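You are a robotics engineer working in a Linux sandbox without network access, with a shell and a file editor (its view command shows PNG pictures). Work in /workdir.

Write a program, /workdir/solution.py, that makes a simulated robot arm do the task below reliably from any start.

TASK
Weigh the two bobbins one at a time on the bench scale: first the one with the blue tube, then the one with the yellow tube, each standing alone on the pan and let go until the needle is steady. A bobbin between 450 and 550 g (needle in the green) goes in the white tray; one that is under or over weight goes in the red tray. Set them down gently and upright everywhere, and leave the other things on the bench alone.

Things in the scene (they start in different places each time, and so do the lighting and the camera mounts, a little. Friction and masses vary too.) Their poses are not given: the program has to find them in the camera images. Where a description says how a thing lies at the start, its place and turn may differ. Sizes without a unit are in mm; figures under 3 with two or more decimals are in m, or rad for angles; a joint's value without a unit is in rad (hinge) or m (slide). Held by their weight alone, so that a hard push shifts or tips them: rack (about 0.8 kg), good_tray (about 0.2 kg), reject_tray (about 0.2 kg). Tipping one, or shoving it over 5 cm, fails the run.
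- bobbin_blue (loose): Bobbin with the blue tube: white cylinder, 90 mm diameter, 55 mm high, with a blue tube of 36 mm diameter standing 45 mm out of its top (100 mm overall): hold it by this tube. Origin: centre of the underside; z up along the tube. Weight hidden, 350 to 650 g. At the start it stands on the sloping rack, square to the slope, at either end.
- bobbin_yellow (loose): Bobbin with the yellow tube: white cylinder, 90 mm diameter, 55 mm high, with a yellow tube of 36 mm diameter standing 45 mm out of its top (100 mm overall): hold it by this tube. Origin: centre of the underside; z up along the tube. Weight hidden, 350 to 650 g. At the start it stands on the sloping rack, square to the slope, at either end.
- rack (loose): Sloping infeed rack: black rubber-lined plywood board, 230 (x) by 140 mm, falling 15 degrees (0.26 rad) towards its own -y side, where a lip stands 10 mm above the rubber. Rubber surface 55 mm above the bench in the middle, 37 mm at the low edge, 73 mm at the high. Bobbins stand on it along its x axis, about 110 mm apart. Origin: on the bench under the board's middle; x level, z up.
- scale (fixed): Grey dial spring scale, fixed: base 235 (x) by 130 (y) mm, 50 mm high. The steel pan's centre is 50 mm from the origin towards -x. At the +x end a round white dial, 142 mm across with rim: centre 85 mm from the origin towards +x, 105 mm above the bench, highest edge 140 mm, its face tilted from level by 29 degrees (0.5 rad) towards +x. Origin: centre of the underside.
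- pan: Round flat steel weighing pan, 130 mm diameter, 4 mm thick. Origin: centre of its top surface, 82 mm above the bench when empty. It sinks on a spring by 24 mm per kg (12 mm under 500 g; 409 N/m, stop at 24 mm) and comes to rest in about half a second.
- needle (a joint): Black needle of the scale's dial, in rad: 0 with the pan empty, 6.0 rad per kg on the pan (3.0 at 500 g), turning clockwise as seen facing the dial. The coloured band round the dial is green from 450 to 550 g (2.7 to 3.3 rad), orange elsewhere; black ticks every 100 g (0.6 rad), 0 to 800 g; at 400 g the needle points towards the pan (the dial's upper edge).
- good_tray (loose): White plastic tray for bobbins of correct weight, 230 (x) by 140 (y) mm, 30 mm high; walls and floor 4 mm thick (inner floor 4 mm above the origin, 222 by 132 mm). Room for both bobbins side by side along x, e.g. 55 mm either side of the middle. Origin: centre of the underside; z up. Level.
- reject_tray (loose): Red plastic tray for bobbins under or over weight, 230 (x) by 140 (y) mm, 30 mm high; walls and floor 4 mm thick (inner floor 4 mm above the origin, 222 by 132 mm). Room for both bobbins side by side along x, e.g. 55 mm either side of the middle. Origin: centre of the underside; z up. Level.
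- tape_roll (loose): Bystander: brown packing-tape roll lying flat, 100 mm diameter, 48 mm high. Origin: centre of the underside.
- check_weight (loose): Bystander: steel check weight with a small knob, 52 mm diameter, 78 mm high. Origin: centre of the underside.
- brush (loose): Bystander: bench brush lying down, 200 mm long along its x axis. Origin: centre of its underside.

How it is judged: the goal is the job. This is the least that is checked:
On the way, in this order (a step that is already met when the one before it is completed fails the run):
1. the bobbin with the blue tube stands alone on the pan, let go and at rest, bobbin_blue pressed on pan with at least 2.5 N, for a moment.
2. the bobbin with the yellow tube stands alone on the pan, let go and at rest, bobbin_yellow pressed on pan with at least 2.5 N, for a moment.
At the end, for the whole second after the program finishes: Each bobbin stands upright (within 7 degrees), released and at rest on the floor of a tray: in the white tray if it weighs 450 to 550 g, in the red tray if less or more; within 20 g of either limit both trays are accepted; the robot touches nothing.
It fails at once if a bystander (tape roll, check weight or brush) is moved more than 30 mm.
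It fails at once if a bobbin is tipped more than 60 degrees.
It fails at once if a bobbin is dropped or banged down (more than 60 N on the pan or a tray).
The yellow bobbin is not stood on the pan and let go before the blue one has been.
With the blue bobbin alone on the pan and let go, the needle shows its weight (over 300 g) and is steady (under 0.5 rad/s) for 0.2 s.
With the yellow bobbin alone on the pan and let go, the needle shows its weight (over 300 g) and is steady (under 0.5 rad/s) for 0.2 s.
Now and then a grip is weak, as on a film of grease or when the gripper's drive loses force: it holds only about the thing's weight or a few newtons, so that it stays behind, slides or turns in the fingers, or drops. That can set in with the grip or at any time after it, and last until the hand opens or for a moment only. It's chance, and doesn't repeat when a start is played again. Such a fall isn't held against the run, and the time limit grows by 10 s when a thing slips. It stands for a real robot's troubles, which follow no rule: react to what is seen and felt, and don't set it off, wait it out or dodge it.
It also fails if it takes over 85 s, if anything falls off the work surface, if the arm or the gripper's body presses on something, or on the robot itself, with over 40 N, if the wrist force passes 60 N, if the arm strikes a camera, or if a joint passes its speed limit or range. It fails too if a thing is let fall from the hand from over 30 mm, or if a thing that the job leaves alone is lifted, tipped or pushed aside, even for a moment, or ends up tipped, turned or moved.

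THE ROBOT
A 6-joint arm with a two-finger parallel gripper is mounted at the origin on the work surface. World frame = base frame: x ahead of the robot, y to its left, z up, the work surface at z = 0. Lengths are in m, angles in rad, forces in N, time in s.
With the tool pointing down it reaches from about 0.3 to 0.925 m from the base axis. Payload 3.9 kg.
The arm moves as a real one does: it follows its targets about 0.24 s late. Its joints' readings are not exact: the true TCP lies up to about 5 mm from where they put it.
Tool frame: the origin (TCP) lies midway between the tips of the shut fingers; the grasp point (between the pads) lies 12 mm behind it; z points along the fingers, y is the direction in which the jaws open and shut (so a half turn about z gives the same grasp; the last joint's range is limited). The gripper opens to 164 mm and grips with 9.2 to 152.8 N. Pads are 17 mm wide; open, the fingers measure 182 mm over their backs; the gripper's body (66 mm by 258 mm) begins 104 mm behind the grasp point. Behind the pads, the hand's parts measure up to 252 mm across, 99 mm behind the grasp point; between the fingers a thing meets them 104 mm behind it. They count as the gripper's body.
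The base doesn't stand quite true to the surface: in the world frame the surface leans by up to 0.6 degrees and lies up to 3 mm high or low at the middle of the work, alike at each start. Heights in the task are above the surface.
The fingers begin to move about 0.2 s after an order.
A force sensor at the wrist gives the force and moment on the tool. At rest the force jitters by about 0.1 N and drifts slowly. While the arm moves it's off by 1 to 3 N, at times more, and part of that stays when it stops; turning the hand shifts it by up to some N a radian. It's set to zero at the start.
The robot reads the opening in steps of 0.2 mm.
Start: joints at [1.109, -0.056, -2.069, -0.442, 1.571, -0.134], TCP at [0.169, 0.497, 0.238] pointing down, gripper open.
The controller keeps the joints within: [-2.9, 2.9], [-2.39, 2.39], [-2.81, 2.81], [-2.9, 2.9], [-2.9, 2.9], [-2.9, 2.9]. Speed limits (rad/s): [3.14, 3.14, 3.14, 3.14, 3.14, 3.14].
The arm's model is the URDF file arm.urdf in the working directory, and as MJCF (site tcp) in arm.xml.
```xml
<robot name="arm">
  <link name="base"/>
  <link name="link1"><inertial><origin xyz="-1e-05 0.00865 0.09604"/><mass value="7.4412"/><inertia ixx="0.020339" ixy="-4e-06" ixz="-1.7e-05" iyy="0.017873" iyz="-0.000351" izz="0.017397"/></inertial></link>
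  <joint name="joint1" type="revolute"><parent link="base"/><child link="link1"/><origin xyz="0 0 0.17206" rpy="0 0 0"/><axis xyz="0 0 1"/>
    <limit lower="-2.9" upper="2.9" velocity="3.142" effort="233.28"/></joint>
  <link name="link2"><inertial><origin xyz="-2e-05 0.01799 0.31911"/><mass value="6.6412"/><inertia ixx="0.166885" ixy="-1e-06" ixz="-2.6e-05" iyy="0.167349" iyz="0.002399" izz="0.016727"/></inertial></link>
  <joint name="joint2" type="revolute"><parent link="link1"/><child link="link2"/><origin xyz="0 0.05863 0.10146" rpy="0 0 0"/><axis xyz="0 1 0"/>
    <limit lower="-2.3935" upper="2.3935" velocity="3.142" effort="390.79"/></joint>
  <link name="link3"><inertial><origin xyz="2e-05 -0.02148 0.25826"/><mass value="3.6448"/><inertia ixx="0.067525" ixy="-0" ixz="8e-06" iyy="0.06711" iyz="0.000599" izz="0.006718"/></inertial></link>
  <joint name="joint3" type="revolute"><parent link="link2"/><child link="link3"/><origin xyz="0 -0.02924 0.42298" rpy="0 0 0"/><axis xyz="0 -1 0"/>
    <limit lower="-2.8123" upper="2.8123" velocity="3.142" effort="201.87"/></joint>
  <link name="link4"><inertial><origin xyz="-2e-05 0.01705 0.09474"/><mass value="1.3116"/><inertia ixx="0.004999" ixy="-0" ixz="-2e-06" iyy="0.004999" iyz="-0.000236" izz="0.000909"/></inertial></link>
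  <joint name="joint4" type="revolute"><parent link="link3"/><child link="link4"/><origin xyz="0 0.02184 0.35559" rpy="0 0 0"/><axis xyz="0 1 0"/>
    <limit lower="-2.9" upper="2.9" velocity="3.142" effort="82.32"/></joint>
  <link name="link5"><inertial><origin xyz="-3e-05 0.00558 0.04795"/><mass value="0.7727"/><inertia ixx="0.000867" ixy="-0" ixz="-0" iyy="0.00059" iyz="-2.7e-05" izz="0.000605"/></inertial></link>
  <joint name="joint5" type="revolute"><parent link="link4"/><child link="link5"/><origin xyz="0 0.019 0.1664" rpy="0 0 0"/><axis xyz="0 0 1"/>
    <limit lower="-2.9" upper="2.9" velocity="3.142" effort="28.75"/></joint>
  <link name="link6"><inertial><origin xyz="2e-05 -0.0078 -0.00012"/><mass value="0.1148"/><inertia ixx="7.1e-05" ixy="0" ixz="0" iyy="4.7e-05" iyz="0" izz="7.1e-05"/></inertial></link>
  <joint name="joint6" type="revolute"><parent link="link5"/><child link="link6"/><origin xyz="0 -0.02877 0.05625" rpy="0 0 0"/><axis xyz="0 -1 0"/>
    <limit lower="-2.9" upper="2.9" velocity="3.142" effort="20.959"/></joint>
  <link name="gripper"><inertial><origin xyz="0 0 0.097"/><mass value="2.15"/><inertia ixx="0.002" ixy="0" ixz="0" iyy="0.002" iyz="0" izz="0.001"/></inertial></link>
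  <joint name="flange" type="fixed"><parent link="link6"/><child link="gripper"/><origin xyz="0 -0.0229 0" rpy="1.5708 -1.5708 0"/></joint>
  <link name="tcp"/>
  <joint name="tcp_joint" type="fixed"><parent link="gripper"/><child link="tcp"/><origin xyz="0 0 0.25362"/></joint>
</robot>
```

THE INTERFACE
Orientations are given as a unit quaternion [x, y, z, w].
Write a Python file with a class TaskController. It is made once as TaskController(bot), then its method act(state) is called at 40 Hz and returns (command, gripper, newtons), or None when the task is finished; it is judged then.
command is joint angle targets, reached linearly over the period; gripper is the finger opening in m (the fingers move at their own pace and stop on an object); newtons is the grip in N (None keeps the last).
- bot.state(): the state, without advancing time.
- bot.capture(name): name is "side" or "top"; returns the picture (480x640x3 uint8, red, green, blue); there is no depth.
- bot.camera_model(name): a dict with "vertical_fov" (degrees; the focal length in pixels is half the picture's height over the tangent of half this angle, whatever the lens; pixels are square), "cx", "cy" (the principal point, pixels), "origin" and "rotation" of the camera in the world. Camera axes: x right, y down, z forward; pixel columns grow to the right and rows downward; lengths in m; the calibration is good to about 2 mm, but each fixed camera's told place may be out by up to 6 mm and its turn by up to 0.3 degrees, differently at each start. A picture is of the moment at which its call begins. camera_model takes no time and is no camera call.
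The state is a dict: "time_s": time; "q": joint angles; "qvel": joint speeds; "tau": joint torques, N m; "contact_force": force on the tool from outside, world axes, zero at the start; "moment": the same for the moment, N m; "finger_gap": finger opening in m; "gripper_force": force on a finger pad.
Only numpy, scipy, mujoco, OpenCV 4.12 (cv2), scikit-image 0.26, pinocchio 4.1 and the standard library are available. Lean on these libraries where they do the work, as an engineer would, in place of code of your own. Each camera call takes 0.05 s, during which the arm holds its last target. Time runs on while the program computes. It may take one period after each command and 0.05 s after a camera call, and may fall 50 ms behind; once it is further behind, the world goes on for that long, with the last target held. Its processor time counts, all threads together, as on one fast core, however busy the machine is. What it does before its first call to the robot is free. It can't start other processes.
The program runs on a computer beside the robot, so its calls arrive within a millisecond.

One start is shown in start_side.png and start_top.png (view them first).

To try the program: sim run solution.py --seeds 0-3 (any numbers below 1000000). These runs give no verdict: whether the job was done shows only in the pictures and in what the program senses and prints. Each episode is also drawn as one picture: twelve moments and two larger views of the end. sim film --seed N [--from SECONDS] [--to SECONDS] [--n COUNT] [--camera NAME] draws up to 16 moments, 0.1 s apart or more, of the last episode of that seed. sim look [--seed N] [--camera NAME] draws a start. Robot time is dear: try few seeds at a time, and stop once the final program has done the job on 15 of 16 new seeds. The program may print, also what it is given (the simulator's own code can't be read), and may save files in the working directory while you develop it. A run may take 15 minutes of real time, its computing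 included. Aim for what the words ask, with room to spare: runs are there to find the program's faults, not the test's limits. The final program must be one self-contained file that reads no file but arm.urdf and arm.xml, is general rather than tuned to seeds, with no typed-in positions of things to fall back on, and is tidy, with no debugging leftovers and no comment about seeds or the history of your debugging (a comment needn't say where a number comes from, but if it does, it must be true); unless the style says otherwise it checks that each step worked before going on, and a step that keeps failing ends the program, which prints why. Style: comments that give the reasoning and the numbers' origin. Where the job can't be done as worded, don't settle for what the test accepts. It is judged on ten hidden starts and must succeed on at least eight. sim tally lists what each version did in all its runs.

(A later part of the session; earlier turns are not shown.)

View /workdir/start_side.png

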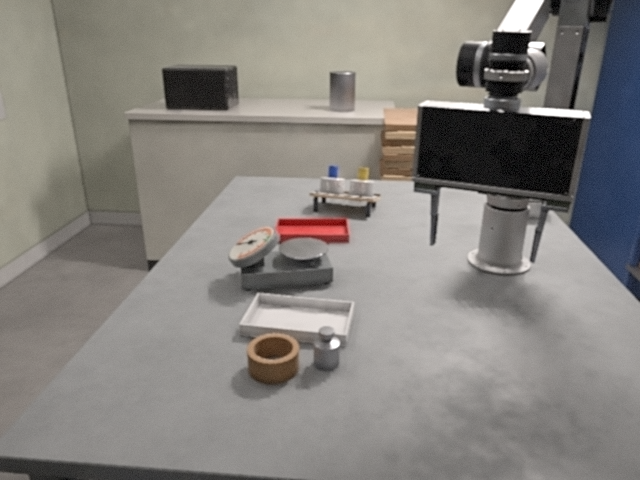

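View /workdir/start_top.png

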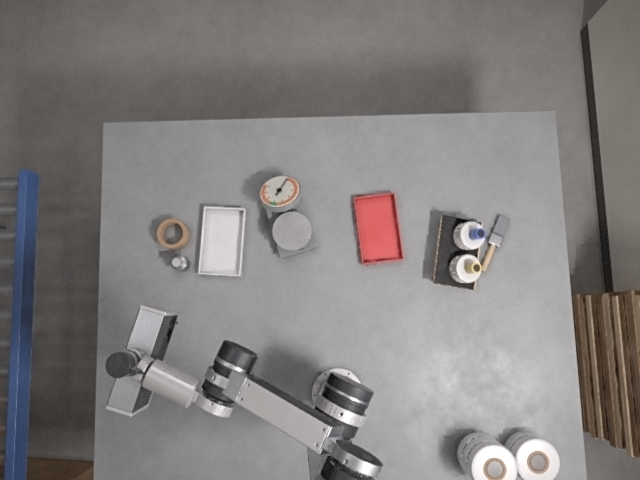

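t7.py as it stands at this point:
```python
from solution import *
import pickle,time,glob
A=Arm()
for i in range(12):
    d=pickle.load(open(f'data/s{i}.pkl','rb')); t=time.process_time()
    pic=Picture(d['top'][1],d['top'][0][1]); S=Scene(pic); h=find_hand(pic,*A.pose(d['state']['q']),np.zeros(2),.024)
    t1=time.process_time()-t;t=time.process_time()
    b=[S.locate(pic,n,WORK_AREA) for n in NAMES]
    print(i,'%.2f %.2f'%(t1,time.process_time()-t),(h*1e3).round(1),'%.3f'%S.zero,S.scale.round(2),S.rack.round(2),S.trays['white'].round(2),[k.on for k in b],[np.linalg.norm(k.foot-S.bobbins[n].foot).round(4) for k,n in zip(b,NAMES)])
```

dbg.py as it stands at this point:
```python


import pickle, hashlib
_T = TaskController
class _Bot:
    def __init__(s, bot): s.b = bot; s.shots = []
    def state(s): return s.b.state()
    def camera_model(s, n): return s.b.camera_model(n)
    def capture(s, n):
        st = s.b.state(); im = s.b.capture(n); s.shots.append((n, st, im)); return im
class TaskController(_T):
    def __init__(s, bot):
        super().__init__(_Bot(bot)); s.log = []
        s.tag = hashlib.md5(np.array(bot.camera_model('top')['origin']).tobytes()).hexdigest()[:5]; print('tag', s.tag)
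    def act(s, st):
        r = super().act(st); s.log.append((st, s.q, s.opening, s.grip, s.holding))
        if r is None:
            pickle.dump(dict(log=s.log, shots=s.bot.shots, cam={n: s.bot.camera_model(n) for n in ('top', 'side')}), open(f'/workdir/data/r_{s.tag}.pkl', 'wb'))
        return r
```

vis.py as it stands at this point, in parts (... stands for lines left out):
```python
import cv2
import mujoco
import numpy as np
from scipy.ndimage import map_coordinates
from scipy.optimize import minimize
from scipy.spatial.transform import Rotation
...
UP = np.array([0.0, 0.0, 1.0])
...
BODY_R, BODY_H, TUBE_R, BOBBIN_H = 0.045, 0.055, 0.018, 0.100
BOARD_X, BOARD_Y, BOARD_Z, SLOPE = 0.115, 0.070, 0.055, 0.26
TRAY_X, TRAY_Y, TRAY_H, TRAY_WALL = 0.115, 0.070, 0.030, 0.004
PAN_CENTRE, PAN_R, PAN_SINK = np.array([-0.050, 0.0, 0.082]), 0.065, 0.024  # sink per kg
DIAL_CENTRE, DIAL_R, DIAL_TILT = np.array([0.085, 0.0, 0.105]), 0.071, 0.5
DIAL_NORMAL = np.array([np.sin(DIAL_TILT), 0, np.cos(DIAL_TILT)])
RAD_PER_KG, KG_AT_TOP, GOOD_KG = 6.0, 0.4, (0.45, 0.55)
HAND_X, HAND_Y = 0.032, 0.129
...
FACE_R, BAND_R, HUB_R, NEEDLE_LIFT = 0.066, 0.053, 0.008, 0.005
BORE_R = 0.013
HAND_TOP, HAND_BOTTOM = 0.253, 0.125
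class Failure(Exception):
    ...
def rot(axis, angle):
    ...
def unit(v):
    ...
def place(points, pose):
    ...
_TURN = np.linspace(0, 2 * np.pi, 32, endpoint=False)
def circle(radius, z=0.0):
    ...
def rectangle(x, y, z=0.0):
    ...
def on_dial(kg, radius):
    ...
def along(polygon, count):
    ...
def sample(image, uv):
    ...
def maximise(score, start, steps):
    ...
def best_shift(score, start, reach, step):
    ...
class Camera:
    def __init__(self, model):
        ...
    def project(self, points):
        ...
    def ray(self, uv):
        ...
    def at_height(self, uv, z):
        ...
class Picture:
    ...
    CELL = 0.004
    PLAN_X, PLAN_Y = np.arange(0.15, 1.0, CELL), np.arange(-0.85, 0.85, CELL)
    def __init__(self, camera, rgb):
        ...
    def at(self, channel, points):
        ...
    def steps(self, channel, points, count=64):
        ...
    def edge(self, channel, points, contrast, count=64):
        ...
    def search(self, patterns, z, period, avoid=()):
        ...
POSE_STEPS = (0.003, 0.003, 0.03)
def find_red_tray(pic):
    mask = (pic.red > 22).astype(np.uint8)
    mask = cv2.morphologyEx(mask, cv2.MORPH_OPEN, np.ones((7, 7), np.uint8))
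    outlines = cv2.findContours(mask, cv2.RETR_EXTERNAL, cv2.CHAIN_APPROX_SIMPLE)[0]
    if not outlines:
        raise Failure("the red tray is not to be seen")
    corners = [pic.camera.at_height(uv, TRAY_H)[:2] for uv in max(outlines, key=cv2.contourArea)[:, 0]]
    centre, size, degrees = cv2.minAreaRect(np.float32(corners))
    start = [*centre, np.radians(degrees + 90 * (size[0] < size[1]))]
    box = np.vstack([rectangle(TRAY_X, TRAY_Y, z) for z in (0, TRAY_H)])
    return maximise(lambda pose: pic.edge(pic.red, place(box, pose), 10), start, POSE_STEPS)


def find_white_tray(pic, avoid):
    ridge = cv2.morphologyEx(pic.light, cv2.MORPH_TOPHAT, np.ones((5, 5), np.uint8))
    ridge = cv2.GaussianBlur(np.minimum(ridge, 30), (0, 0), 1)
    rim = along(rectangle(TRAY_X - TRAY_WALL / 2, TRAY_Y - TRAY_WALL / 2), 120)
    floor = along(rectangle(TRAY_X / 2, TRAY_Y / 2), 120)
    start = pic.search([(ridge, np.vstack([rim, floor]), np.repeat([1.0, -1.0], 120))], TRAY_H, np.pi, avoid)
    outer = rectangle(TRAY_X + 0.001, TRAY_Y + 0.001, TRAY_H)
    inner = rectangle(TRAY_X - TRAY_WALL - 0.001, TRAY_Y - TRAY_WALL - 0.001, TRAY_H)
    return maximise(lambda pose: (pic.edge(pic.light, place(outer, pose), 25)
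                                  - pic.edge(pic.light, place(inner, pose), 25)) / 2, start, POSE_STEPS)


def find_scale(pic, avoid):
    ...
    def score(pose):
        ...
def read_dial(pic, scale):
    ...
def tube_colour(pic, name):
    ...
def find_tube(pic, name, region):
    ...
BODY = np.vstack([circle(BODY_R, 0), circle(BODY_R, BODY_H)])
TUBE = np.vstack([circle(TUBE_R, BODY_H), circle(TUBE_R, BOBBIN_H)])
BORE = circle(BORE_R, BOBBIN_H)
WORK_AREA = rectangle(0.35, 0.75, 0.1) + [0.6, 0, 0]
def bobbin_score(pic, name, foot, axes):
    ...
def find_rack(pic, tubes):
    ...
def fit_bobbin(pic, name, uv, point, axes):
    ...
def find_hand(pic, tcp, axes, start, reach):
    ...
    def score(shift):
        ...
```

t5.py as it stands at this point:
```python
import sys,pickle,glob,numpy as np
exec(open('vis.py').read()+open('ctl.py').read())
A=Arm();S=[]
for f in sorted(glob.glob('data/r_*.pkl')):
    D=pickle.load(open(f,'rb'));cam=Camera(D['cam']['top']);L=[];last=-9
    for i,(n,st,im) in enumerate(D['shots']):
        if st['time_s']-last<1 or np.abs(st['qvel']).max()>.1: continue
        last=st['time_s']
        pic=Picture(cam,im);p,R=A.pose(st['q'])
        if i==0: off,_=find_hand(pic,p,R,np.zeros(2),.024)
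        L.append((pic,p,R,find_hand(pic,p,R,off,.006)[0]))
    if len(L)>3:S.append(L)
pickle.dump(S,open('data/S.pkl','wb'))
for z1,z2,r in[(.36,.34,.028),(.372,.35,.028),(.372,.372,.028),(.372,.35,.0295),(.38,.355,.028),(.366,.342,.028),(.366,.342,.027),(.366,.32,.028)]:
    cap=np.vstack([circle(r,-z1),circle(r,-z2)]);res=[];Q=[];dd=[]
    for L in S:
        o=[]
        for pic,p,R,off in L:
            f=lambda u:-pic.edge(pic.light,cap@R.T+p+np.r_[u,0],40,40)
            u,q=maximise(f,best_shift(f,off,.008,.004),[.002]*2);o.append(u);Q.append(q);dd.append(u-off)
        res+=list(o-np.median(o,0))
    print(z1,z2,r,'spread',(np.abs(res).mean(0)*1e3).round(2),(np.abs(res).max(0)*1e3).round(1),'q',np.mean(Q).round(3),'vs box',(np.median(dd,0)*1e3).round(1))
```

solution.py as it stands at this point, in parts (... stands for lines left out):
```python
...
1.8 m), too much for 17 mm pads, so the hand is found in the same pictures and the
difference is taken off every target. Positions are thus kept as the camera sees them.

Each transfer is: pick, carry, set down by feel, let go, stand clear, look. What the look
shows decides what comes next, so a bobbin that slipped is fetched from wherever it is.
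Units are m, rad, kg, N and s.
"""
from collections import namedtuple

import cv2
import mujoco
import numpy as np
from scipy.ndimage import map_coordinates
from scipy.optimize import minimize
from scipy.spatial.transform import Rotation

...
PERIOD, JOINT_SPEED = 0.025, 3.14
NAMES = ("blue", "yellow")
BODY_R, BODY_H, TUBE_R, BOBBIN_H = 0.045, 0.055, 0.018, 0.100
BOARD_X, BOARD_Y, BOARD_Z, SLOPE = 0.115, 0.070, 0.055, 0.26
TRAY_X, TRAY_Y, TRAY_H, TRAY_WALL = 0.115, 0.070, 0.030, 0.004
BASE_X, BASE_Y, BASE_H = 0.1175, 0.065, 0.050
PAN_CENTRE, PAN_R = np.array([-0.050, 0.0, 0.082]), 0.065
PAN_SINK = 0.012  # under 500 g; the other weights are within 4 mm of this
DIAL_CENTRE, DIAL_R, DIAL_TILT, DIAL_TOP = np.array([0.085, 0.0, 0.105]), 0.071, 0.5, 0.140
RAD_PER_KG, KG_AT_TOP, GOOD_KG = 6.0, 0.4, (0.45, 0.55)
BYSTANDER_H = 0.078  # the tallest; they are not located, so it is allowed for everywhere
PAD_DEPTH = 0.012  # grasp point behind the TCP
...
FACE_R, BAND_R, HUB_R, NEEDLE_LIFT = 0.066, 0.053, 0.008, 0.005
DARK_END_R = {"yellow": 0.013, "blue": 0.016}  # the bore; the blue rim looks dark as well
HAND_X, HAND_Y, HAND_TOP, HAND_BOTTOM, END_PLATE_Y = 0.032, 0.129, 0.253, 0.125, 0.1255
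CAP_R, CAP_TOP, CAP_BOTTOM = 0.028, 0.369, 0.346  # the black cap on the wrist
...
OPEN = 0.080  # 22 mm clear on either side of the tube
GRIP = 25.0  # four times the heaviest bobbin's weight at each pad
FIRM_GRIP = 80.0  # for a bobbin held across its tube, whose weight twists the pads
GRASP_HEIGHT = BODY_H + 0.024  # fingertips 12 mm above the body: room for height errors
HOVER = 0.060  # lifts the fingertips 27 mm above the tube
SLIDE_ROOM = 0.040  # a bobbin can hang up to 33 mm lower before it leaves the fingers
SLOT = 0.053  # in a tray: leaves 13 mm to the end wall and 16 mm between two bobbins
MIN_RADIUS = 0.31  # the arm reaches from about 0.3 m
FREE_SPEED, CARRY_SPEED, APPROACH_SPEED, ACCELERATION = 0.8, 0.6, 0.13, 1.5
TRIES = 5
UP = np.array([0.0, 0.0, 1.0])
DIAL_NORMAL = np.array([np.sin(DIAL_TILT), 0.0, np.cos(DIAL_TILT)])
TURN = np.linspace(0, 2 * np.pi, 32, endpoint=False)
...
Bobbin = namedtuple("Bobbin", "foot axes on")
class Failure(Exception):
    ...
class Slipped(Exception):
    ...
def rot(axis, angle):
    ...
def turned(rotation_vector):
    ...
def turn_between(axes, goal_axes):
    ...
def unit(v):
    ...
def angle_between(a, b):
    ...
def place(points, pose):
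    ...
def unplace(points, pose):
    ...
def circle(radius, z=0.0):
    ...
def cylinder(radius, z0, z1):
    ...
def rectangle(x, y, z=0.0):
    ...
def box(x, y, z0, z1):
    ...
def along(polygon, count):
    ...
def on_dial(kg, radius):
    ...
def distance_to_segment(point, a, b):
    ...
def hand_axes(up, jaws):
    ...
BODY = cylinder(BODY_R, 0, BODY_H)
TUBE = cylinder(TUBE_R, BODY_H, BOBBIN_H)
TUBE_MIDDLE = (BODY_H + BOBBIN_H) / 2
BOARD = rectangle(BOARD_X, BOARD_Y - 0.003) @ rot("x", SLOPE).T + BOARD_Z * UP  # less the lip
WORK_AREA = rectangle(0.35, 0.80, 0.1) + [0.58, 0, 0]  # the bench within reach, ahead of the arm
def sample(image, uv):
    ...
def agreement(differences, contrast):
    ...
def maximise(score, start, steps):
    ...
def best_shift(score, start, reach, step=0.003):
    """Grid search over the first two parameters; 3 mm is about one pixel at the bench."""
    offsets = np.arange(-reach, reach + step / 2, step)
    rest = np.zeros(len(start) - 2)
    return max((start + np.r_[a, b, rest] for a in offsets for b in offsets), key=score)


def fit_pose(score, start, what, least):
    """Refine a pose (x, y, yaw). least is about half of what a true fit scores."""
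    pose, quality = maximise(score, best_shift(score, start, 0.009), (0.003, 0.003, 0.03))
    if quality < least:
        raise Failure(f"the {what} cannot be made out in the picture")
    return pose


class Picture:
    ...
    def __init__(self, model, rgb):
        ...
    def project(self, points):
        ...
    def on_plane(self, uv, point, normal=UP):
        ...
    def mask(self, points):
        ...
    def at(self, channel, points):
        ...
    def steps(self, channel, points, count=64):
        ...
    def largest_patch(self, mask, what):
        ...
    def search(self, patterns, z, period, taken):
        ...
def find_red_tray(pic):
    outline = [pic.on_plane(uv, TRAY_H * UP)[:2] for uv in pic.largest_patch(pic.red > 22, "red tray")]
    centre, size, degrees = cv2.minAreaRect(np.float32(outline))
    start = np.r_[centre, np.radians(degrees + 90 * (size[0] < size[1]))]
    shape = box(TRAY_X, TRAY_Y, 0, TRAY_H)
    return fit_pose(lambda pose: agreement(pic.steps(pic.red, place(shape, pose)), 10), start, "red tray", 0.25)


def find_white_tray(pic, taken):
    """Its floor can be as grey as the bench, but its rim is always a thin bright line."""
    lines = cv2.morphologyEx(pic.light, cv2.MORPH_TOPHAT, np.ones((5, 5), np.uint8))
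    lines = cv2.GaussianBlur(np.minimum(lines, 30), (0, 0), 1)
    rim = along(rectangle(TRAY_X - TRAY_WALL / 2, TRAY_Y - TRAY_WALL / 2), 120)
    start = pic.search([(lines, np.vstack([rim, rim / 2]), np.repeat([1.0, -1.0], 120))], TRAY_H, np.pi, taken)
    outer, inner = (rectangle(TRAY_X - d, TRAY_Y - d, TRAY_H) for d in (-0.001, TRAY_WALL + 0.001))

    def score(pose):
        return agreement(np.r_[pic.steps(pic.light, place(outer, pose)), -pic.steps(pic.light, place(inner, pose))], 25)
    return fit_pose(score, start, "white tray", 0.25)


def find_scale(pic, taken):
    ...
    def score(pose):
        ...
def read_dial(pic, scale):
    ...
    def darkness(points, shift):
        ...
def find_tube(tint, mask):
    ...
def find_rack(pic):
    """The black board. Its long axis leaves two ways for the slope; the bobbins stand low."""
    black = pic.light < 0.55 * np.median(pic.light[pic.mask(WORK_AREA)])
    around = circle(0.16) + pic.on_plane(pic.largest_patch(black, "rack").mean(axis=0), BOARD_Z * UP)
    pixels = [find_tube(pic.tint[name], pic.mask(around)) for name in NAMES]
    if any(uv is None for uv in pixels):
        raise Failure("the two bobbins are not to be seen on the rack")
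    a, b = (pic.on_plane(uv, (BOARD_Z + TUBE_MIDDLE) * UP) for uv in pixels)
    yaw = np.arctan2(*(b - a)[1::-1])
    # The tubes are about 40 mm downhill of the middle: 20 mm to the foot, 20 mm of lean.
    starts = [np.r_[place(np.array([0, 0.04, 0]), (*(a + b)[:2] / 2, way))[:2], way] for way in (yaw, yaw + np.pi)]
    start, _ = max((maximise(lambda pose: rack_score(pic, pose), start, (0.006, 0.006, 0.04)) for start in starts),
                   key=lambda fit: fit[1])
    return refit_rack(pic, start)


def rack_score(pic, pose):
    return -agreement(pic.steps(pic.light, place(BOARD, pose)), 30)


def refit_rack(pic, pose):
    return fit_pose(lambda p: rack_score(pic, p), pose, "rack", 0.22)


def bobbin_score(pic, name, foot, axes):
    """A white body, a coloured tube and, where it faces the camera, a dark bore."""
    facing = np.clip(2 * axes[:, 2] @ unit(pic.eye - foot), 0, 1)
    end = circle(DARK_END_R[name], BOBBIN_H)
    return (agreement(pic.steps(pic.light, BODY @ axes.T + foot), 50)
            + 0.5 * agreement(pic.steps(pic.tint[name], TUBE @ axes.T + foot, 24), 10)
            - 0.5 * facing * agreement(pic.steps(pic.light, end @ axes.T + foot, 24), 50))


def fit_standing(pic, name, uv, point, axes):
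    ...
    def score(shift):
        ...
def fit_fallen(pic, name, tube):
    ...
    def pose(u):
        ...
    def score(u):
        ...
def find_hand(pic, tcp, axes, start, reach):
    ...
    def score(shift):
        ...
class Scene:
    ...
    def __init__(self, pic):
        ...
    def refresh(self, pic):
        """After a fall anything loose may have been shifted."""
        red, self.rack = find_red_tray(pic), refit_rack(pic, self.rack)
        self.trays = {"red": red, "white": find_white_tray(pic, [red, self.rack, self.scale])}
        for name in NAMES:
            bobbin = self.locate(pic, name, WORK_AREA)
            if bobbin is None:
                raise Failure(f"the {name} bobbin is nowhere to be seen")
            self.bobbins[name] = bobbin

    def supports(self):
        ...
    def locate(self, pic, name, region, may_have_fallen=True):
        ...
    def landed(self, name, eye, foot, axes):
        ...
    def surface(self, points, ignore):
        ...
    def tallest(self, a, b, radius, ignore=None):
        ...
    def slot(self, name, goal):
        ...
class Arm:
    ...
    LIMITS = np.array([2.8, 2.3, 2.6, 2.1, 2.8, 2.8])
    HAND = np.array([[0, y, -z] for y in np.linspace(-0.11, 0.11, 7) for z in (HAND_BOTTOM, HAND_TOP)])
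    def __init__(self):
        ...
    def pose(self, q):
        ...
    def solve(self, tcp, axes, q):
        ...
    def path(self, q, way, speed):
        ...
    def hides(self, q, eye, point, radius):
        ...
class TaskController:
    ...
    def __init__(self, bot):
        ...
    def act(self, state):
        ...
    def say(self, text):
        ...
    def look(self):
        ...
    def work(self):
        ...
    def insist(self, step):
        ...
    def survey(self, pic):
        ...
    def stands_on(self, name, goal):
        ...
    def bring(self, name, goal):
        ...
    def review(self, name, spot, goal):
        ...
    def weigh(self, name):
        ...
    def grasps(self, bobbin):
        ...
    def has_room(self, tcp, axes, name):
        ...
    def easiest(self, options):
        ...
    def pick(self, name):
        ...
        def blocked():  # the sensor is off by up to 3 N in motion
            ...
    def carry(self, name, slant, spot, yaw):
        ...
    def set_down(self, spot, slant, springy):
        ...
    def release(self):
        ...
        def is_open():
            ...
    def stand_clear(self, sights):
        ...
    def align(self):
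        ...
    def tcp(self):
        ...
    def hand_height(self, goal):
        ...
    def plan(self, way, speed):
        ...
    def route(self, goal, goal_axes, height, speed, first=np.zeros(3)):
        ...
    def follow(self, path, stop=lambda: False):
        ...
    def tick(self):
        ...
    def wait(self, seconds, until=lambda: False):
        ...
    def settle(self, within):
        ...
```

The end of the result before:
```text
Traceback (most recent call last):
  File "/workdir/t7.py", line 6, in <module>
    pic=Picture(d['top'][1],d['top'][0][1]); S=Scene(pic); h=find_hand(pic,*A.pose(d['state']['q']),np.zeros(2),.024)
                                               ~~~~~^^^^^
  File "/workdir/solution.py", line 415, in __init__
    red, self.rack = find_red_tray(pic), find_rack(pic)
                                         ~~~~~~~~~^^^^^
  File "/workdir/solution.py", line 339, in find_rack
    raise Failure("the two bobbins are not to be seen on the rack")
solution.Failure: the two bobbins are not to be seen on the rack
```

```bash
cd /workdir; cat > t8.py <<'E'
from solution import *
import pickle
T=[]
for i in range(12):
    d=pickle.load(open(f'data/s{i}.pkl','rb'));pic=Picture(d['top'][1],d['top'][0][1]);W=pic.mask(WORK_AREA)
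    m=np.median(pic.light[W]);im=d['top'][0][1][:,:,::-1].copy();im[(pic.light<.55*m)&W]=(0,0,255);im[~W]//=2;T.append(im[90:360,40:620])
cv2.imwrite('m.png',np.vstack([np.hstack(T[i:i+3]) for i in(0,3,6,9)]))
E
python t8.py
```

View /workdir/m.png

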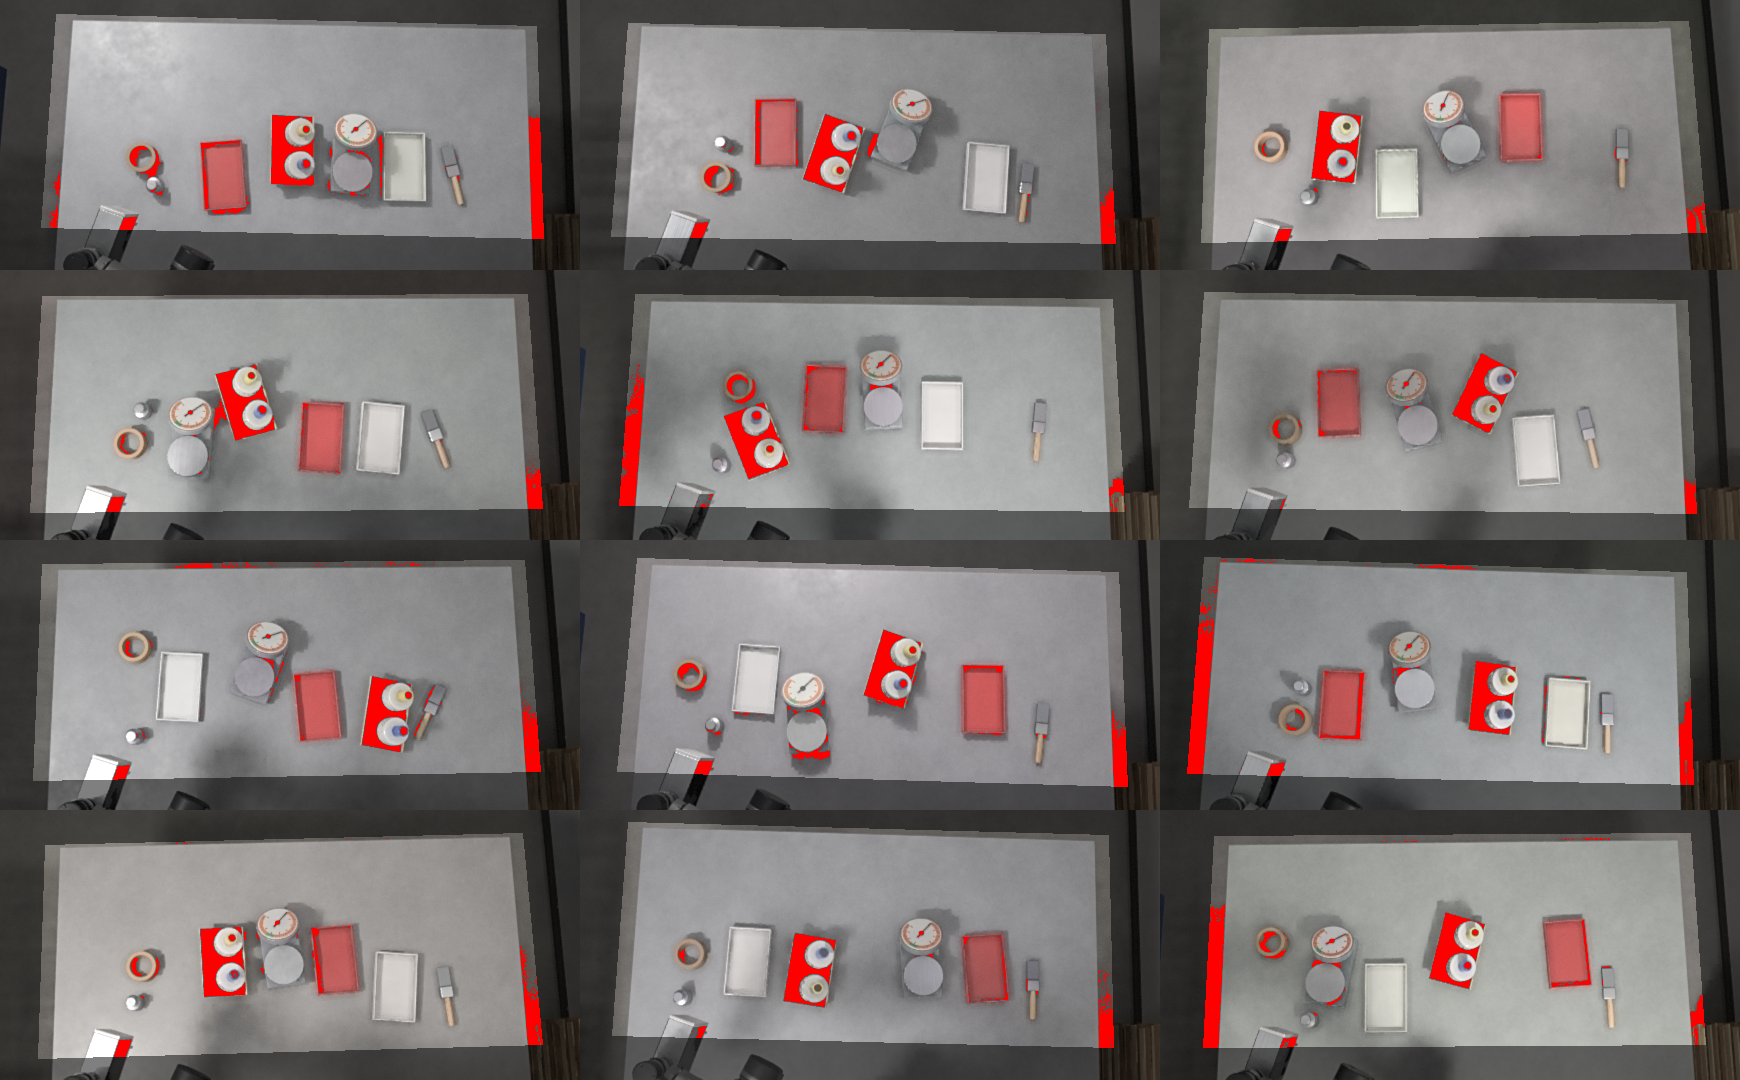

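```bash
cd /workdir; sed -i 's/WORK_AREA = .*/WORK_AREA = rectangle(0.35, 0.71, 0.1) + [0.54, 0, 0]  # where to search: the bench ahead of the arm/; s/pic.light < 0.55 \*/pic.light < 0.5 */' solution.py; python t7.py
cat > dbg.py <<'E'


import pickle, hashlib
_T = TaskController
class _Bot:
    def __init__(s, bot): s.b = bot; s.shots = []
    def state(s): return s.b.state()
    def camera_model(s, n): return s.b.camera_model(n)
    def capture(s, n):
        st = s.b.state(); im = s.b.capture(n); s.shots.append((n, st, im)); return im
class TaskController(_T):
    def __init__(s, bot):
        super().__init__(_Bot(bot)); s.log = []
        s.tag = hashlib.md5(np.array(bot.camera_model('top')['origin']).tobytes()).hexdigest()[:5]; print('tag', s.tag)
    def act(s, st):
        r = super().act(st); s.log.append((st, s.q, s.opening, s.grip, s.holding))
        if r is None:
            pickle.dump(dict(log=s.log, shots=s.bot.shots, cam={n: s.bot.camera_model(n) for n in ('top', 'side')}), open(f'/workdir/data/r_{s.tag}.pkl', 'wb'))
        return r
    def release(s):
        g = [l for l in s.log[::-1]]; n = next((i for i, l in enumerate(g) if not l[4]), 0); g = g[:n]
        if g: s.note = 'held %.1f s gap %.1f-%.1f force %.0f-%.0f at %s' % (n / 40, *[f([l[0][k] for l in g]) * m for k, m in (('finger_gap', 1e3), ('gripper_force', 1)) for f in (min, max)], s.arm.pose(s.state['q'])[0].round(3))
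        else: s.note = 'not held, gap %.1f' % (s.state['finger_gap'] * 1e3)
        yield from super().release()
    def review(s, name, spot, goal):
        yield from super().review(name, spot, goal)
        b = s.scene.bobbins[name]; s.say(f'   {s.note}; on {b.on}, off {((b.foot - spot) * 1e3).round()[:2]}')
E
cat solution.py dbg.py > dev.py; sim run dev.py --seeds 6-9 | grep -v drawn
```

```text
0 3.54 0.99 [ 1.4 -3.1] 0.003 [ 0.48 -0.19 -0.04] [0.5  0.01 0.02] [ 0.46 -0.37 -0.  ] ['rack', 'rack'] [np.float64(0.0), np.float64(0.0)]
1 2.64 1.04 [6.  2.4] 0.004 [ 0.59 -0.11  5.93] [0.52 0.11 6.01] [ 0.45 -0.4   3.06] ['rack', 'rack'] [np.float64(0.0), np.float64(0.0)]
2 2.24 0.86 [-5.3 10.7] 0.000 [ 0.58 -0.01  0.42] [ 0.54  0.38 -0.11] [0.41 0.19 0.  ] ['rack', 'rack'] [np.float64(0.0), np.float64(0.0)]
3 2.59 0.96 [5.5 4.7] 0.003 [0.45 0.32 6.2 ] [0.58 0.14 0.29] [ 0.46 -0.31  3.03] ['rack', 'rack'] [np.float64(0.0), np.float64(0.0)]
4 2.29 0.85 [-1.3  2.1] 0.003 [ 0.61 -0.03  0.07] [0.45 0.39 0.42] [ 0.54 -0.24 -0.01] ['rack', 'rack'] [np.float64(0.0), np.float64(0.0)]
5 2.15 0.87 [-3.5 -1.1] 0.003 [0.55 0.11 0.29] [ 0.62 -0.13  5.87] [ 0.43 -0.3   0.08] ['rack', 'rack'] [np.float64(0.0), np.float64(0.0)]
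seed 6: ran (53.59 s, 3.62 s of it while the program computed)
  peaks (forces smoothed over 0.04 s; joint_speed as a share of its limit): {'wrist_N': 7.08, 'joint_speed': 0.55}
  printed:
    tag 4569c
      6.7 s  the blue bobbin is not in the fingers
      8.5 s     held 0.5 s gap 33.6-35.6 force 16-25 at [ 0.651 -0.182  0.147]; on rack, off [ 154. -263.]
     20.2 s  the blue bobbin is at [0.505 0.088 0.07 ], tilted 0 degrees
     20.2 s     held 4.8 s gap 35.6-35.6 force 25-25 at [0.504 0.092 0.138]; on pan, off [ 1. -3.]
     21.4 s  the blue bobbin weighs 456 g: white tray
     31.5 s     held 4.8 s gap 35.6-35.6 force 25-25 at [ 0.482 -0.295  0.073]; on white, off [ 0. -2.]
     41.2 s     held 4.0 s gap 35.6-35.6 force 25-25 at [0.504 0.093 0.14 ]; on pan, off [-1. -3.]
     41.8 s  the yellow bobbin weighs 443 g: red tray
     51.9 s     held 5.2 s gap 35.6-35.6 force 25-25 at [0.585 0.364 0.067]; on red, off [ 1. -3.]
     51.9 s  done: both bobbins stand in their trays
seed 7: ran (56.8 s, 2.98 s of it while the program computed)
  peaks (forces smoothed over 0.04 s; joint_speed as a share of its limit): {'wrist_N': 6.27, 'joint_speed': 0.55}
  printed:
    tag ac4ae
     12.1 s     held 4.7 s gap 35.6-35.6 force 25-25 at [0.376 0.215 0.139]; on pan, off [ 2. -0.]
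     12.8 s  the blue bobbin weighs 398 g: red tray
     16.4 s  the blue bobbin is not in the fingers
     18.2 s     held 0.6 s gap 28.9-35.8 force 0-25 at [0.378 0.214 0.171]; on pan, off [-182.  577.]
     28.5 s     held 5.3 s gap 35.6-35.6 force 25-25 at [ 0.558 -0.365  0.072]; on red, off [ 0. -4.]
     39.1 s     held 4.9 s gap 35.6-35.6 force 25-25 at [0.376 0.215 0.139]; on pan, off [ 1. -1.]
     39.7 s  the yellow bobbin weighs 433 g: red tray
     43.3 s  the yellow bobbin is not in the fingers
     45.2 s     held 0.6 s gap 32.9-35.6 force 8-25 at [0.377 0.214 0.171]; on pan, off [-78. 579.]
     55.2 s     held 5.1 s gap 35.6-35.6 force 25-25 at [ 0.451 -0.367  0.073]; on red, off [-2. -4.]
     55.2 s  done: both bobbins stand in their trays
seed 8: ran (44.71 s, 2.56 s of it while the program computed)
  peaks (forces smoothed over 0.04 s; joint_speed as a share of its limit): {'wrist_N': 8.36, 'joint_speed': 0.55}
  printed:
    tag 1cb1b
     12.4 s     held 4.3 s gap 35.6-35.6 force 25-25 at [0.517 0.101 0.138]; on pan, off [ 2. -2.]
     13.0 s  the blue bobbin weighs 363 g: red tray
     22.9 s     held 4.9 s gap 35.6-35.6 force 25-25 at [0.516 0.342 0.066]; on red, off [ 0. -1.]
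     33.4 s     held 4.3 s gap 35.6-35.6 force 25-25 at [0.517 0.102 0.137]; on pan, off [ 2. -2.]
     34.0 s  the yellow bobbin weighs 631 g: red tray
     43.1 s     held 4.2 s gap 35.6-35.6 force 25-25 at [0.409 0.345 0.074]; on red, off [ 1. -1.]
     43.1 s  done: both bobbins stand in their trays
seed 9: ran (43.1 s, 3.02 s of it while the program computed)
  peaks (forces smoothed over 0.04 s; joint_speed as a share of its limit): {'wrist_N': 6.59, 'joint_speed': 0.47}
  printed:
    tag bb8c1
     10.9 s     held 3.9 s gap 35.6-35.6 force 25-25 at [0.503 0.016 0.141]; on pan, off [ 1. -1.]
     11.5 s  the blue bobbin weighs 419 g: red tray
     21.0 s     held 4.7 s gap 35.6-35.6 force 25-25 at [ 0.577 -0.157  0.07 ]; on red, off [ 1. -2.]
     31.3 s     held 4.3 s gap 35.6-35.6 force 25-25 at [0.503 0.016 0.142]; on pan, off [ 0. -1.]
     32.1 s  the yellow bobbin weighs 463 g: white tray
     41.3 s     held 4.5 s gap 35.6-35.6 force 25-25 at [ 0.426 -0.357  0.073]; on white, off [-1. -3.]
     41.3 s  done: both bobbins stand in their trays
4 run
Traceback (most recent call last):
  File "/workdir/t7.py", line 6, in <module>
    pic=Picture(d['top'][1],d['top'][0][1]); S=Scene(pic); h=find_hand(pic,*A.pose(d['state']['q']),np.zeros(2),.024)
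                                               ~~~~~^^^^^
  File "/workdir/solution.py", line 415, in __init__
    red, self.rack = find_red_tray(pic), find_rack(pic)
                                         ~~~~~~~~~^^^^^
  File "/workdir/solution.py", line 346, in find_rack
    return refit_rack(pic, start)
  File "/workdir/solution.py", line 354, in refit_rack
    return fit_pose(lambda p: rack_score(pic, p), pose, "rack", 0.22)
  File "/workdir/solution.py", line 184, in fit_pose
    raise Failure(f"the {what} cannot be made out in the picture")
solution.Failure: the rack cannot be made out in the picture
```

```bash
cd /workdir; python - <<'E'
s=open('solution.py').read()
a=s.index("    starts = [np.r_[place(np.array([0, 0.04");b=s.index("def rack_score")
s=s[:a]+'''    starts = [np.r_[((a + b) / 2 + 0.04 * rot("z", way)[:, 1])[:2], way] for way in (yaw, yaw + np.pi)]
    score = partial(rack_score, pic)
    fits = [maximise(score, best_shift(score, start, 0.016, 0.004), POSE_STEPS) for start in starts]
    return fit_pose(score, max(fits, key=lambda fit: fit[1])[0], "rack", RACK_LEAST)


'''+s[b:]
a=s.index("def refit_rack");b=s.index("def bobbin_score")
s=s[:a]+s[b:]
s=s.replace("red, self.rack = find_red_tray(pic), refit_rack(pic, self.rack)",'''red = find_red_tray(pic)
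        self.rack = fit_pose(partial(rack_score, pic), self.rack, "rack")''').replace(', "rack", RACK_LEAST)',', "rack")')
s=s.replace("def fit_pose(score, start, what, least):","def fit_pose(score, start, what, least=0.25):").replace('"red tray", 0.25)','"red tray")').replace('"white tray", 0.25)','"white tray")')
s=s.replace("(0.003, 0.003, 0.03))","POSE_STEPS)").replace("TRIES = 5\n","TRIES = 5\nPOSE_STEPS = (0.003, 0.003, 0.03)  # each moves an outline by about a pixel\n").replace("from collections import namedtuple\n","from collections import namedtuple\nfrom functools import partial\n")
open('solution.py','w').write(s)
E
python t7.py | tail -6
cat > t9.py <<'E'
from solution import *
import solution,pickle,sys,glob
A=Arm();T=[]
for f in sorted(glob.glob('data/r_*.pkl')):
    D=pickle.load(open(f,'rb'));sh=D['shots'];S=Scene(Picture(D['cam']['top'],sh[0][2]));last=-9
    for n,st,im in sh[1:]:
        p,R=A.pose(st['q'])
        if st['finger_gap']<.05 or st['time_s']-last<1: continue
        pic=Picture(D['cam']['top'],im)
        for name in NAMES:
          for goal,c in [('pan',S.pan)]+[(k,place(np.array([x,0,.004]),t)) for k,t in S.trays.items() for x in(-.053,0,.053)]:
            if not .085<np.linalg.norm((p-c)[:2])<.2 or A.hides(st['q'],pic.eye,c+BODY_H*UP,.055): continue
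            uv=find_tube(pic.tint[name]-S.backdrop[name],pic.mask(c+cylinder(.02,.07,.1)))
            if uv is None: continue
            pk=(cv2.GaussianBlur(pic.tint[name]-S.backdrop[name],(0,0),2)*pic.mask(c+cylinder(.02,.07,.1))).max()
            last=st['time_s'];c0=c-PAN_SINK*UP*(goal=='pan')
            ft,q=fit_standing(pic,name,uv,c0,np.eye(3));f2,ax,q2=fit_fallen(pic,name,pic.on_plane(uv,ft+TUBE_MIDDLE*UP))
            print(f[7:12],'%.1f'%last,name,goal,'pk %.0f q %.2f free %.2f tilt %.0f'%(pk,q,q2,np.degrees(angle_between(ax[:,2],UP))),'!!!'*int(q2>q+.07))
            o=uv.astype(int)-22;k=5
            v=cv2.warpAffine(im[:,:,::-1],np.array([[k,0,-o[0]*k],[0,k,-o[1]*k]],float),(220,220),flags=cv2.INTER_CUBIC)
            for P in(BODY,circle(TUBE_R,.1)): cv2.polylines(v,[cv2.convexHull(((pic.project(P+ft)-o)*k*16).astype(np.int32))],True,(0,255,0),1,cv2.LINE_AA,4)
            cv2.putText(v,f[7:12]+' %.0f'%last,(2,14),0,.5,(0,255,255));T.append(v)
T+=[T[0]*0]*(-len(T)%8);cv2.imwrite('m.png',np.vstack([np.hstack(T[i:i+8]) for i in range(0,len(T),8)]))
E
python t9.py
```

View /workdir/m.png

```text
6 2.00 0.70 [1.  2.4] 0.002 [0.6  0.09 5.93] [ 0.43 -0.32 -0.18] [0.53 0.36 3.08] ['rack', 'rack'] [np.float64(0.0), np.float64(0.0)]
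7 2.45 0.97 [-1.4 -3.1] 0.000 [0.42 0.22 0.12] [ 0.6  -0.06 -0.26] [ 0.55  0.4  -0.05] ['rack', 'rack'] [np.float64(0.0), np.float64(0.0)]
8 2.37 0.96 [ 1.3 -0.6] 0.003 [0.57 0.11 0.16] [ 0.5  -0.16 -0.07] [ 0.45 -0.42  3.09] ['rack', 'rack'] [np.float64(0.0), np.float64(0.0)]
9 2.48 0.98 [7.8 4.1] 0.002 [0.56 0.02 0.12] [0.53 0.22 0.05] [ 0.43 -0.35  3.04] ['rack', 'rack'] [np.float64(0.0), np.float64(0.0)]
10 2.56 1.09 [0.6 2.9] 0.004 [ 0.5  -0.18  0.08] [0.46 0.19 6.16] [ 0.48  0.4  -0.04] ['rack', 'rack'] [np.float64(0.0), np.float64(0.0)]
11 2.44 1.04 [-8.   1.1] 0.005 [0.49 0.41 6.1 ] [ 0.55 -0.01 -0.22] [0.39 0.23 0.  ] ['rack', 'rack'] [np.float64(0.0), np.float64(0.0)]
1cb1b 12.4 blue pan pk 7 q 0.76 free 0.63 tilt 11 
1cb1b 22.9 blue red pk 12 q 1.06 free 1.06 tilt 0 
1cb1b 33.4 yellow pan pk 16 q 0.80 free 0.67 tilt 11 
1cb1b 43.1 yellow red pk 19 q 1.14 free 1.14 tilt 0 
3bd3e 11.7 blue pan pk 14 q 0.88 free 0.89 tilt 1 
3bd3e 21.2 blue red pk 14 q 1.04 free 1.04 tilt 1 
3bd3e 31.4 yellow pan pk 20 q 0.91 free 0.92 tilt 1 
3bd3e 40.5 yellow white pk 9 q 0.46 free 0.52 tilt 4 
4569c 31.5 blue white pk 7 q 0.31 free 0.45 tilt 6 !!!
4569c 41.2 yellow pan pk 10 q 0.72 free 0.52 tilt 14 
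4569c 51.9 yellow red pk 14 q 0.96 free 0.96 tilt 0 
47a65 13.1 blue pan pk 9 q 0.82 free 0.82 tilt 1 
47a65 32.5 yellow pan pk 15 q 0.85 free 0.85 tilt 1 
47a65 42.0 yellow white pk 16 q 0.61 free 0.68 tilt 6 !!!
500a4 11.2 blue pan pk 11 q 0.57 free 0.66 tilt 5 !!!
500a4 17.1 blue pan pk 12 q 0.62 free 0.66 tilt 5 
500a4 27.0 blue white pk 13 q 0.63 free 0.65 tilt 2 
500a4 42.7 yellow pan pk 18 q 0.65 free 0.69 tilt 5 
500a4 52.5 yellow white pk 18 q 0.62 free 0.65 tilt 3 
a7a86 11.3 blue pan pk 13 q 0.87 free 0.90 tilt 2 
a7a86 17.4 blue pan pk 12 q 0.89 free 0.91 tilt 2 
a7a86 35.6 yellow pan pk 15 q 0.96 free 0.96 tilt 1 
a7a86 45.3 yellow red pk 16 q 1.02 free 1.03 tilt 1 
ac4ae 12.1 blue pan pk 11 q 0.84 free 0.85 tilt 3 
ac4ae 28.5 blue red pk 12 q 0.96 free 0.96 tilt 1 
ac4ae 39.1 yellow pan pk 16 q 0.91 free 0.64 tilt 12 
ac4ae 45.2 yellow pan pk 16 q 0.91 free 0.92 tilt 1 
ac4ae 55.2 yellow red pk 20 q 1.03 free 1.03 tilt 1 
b7ee2 11.9 blue pan pk 6 q 0.64 free 0.65 tilt 1 
b7ee2 18.1 blue pan pk 7 q 0.73 free 0.74 tilt 1 
b7ee2 27.7 blue red pk 11 q 0.89 free 0.89 tilt 1 
b7ee2 37.1 yellow pan pk 14 q 0.69 free 0.58 tilt 12 
bb8c1 10.9 blue pan pk 12 q 0.83 free 0.88 tilt 4 
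bb8c1 21.0 blue red pk 14 q 1.10 free 1.10 tilt 1 
bb8c1 31.3 yellow pan pk 14 q 0.90 free 0.64 tilt 12 
bb8c1 41.3 yellow white pk 15 q 0.70 free 0.71 tilt 1 
f4323 11.5 blue pan pk 9 q 0.86 free 0.88 tilt 2 
f4323 22.0 blue red pk 8 q 0.97 free 0.98 tilt 1 
f4323 31.6 yellow pan pk 17 q 0.93 free 0.95 tilt 2 
f4323 41.6 yellow red pk 15 q 1.04 free 1.05 tilt 1
```

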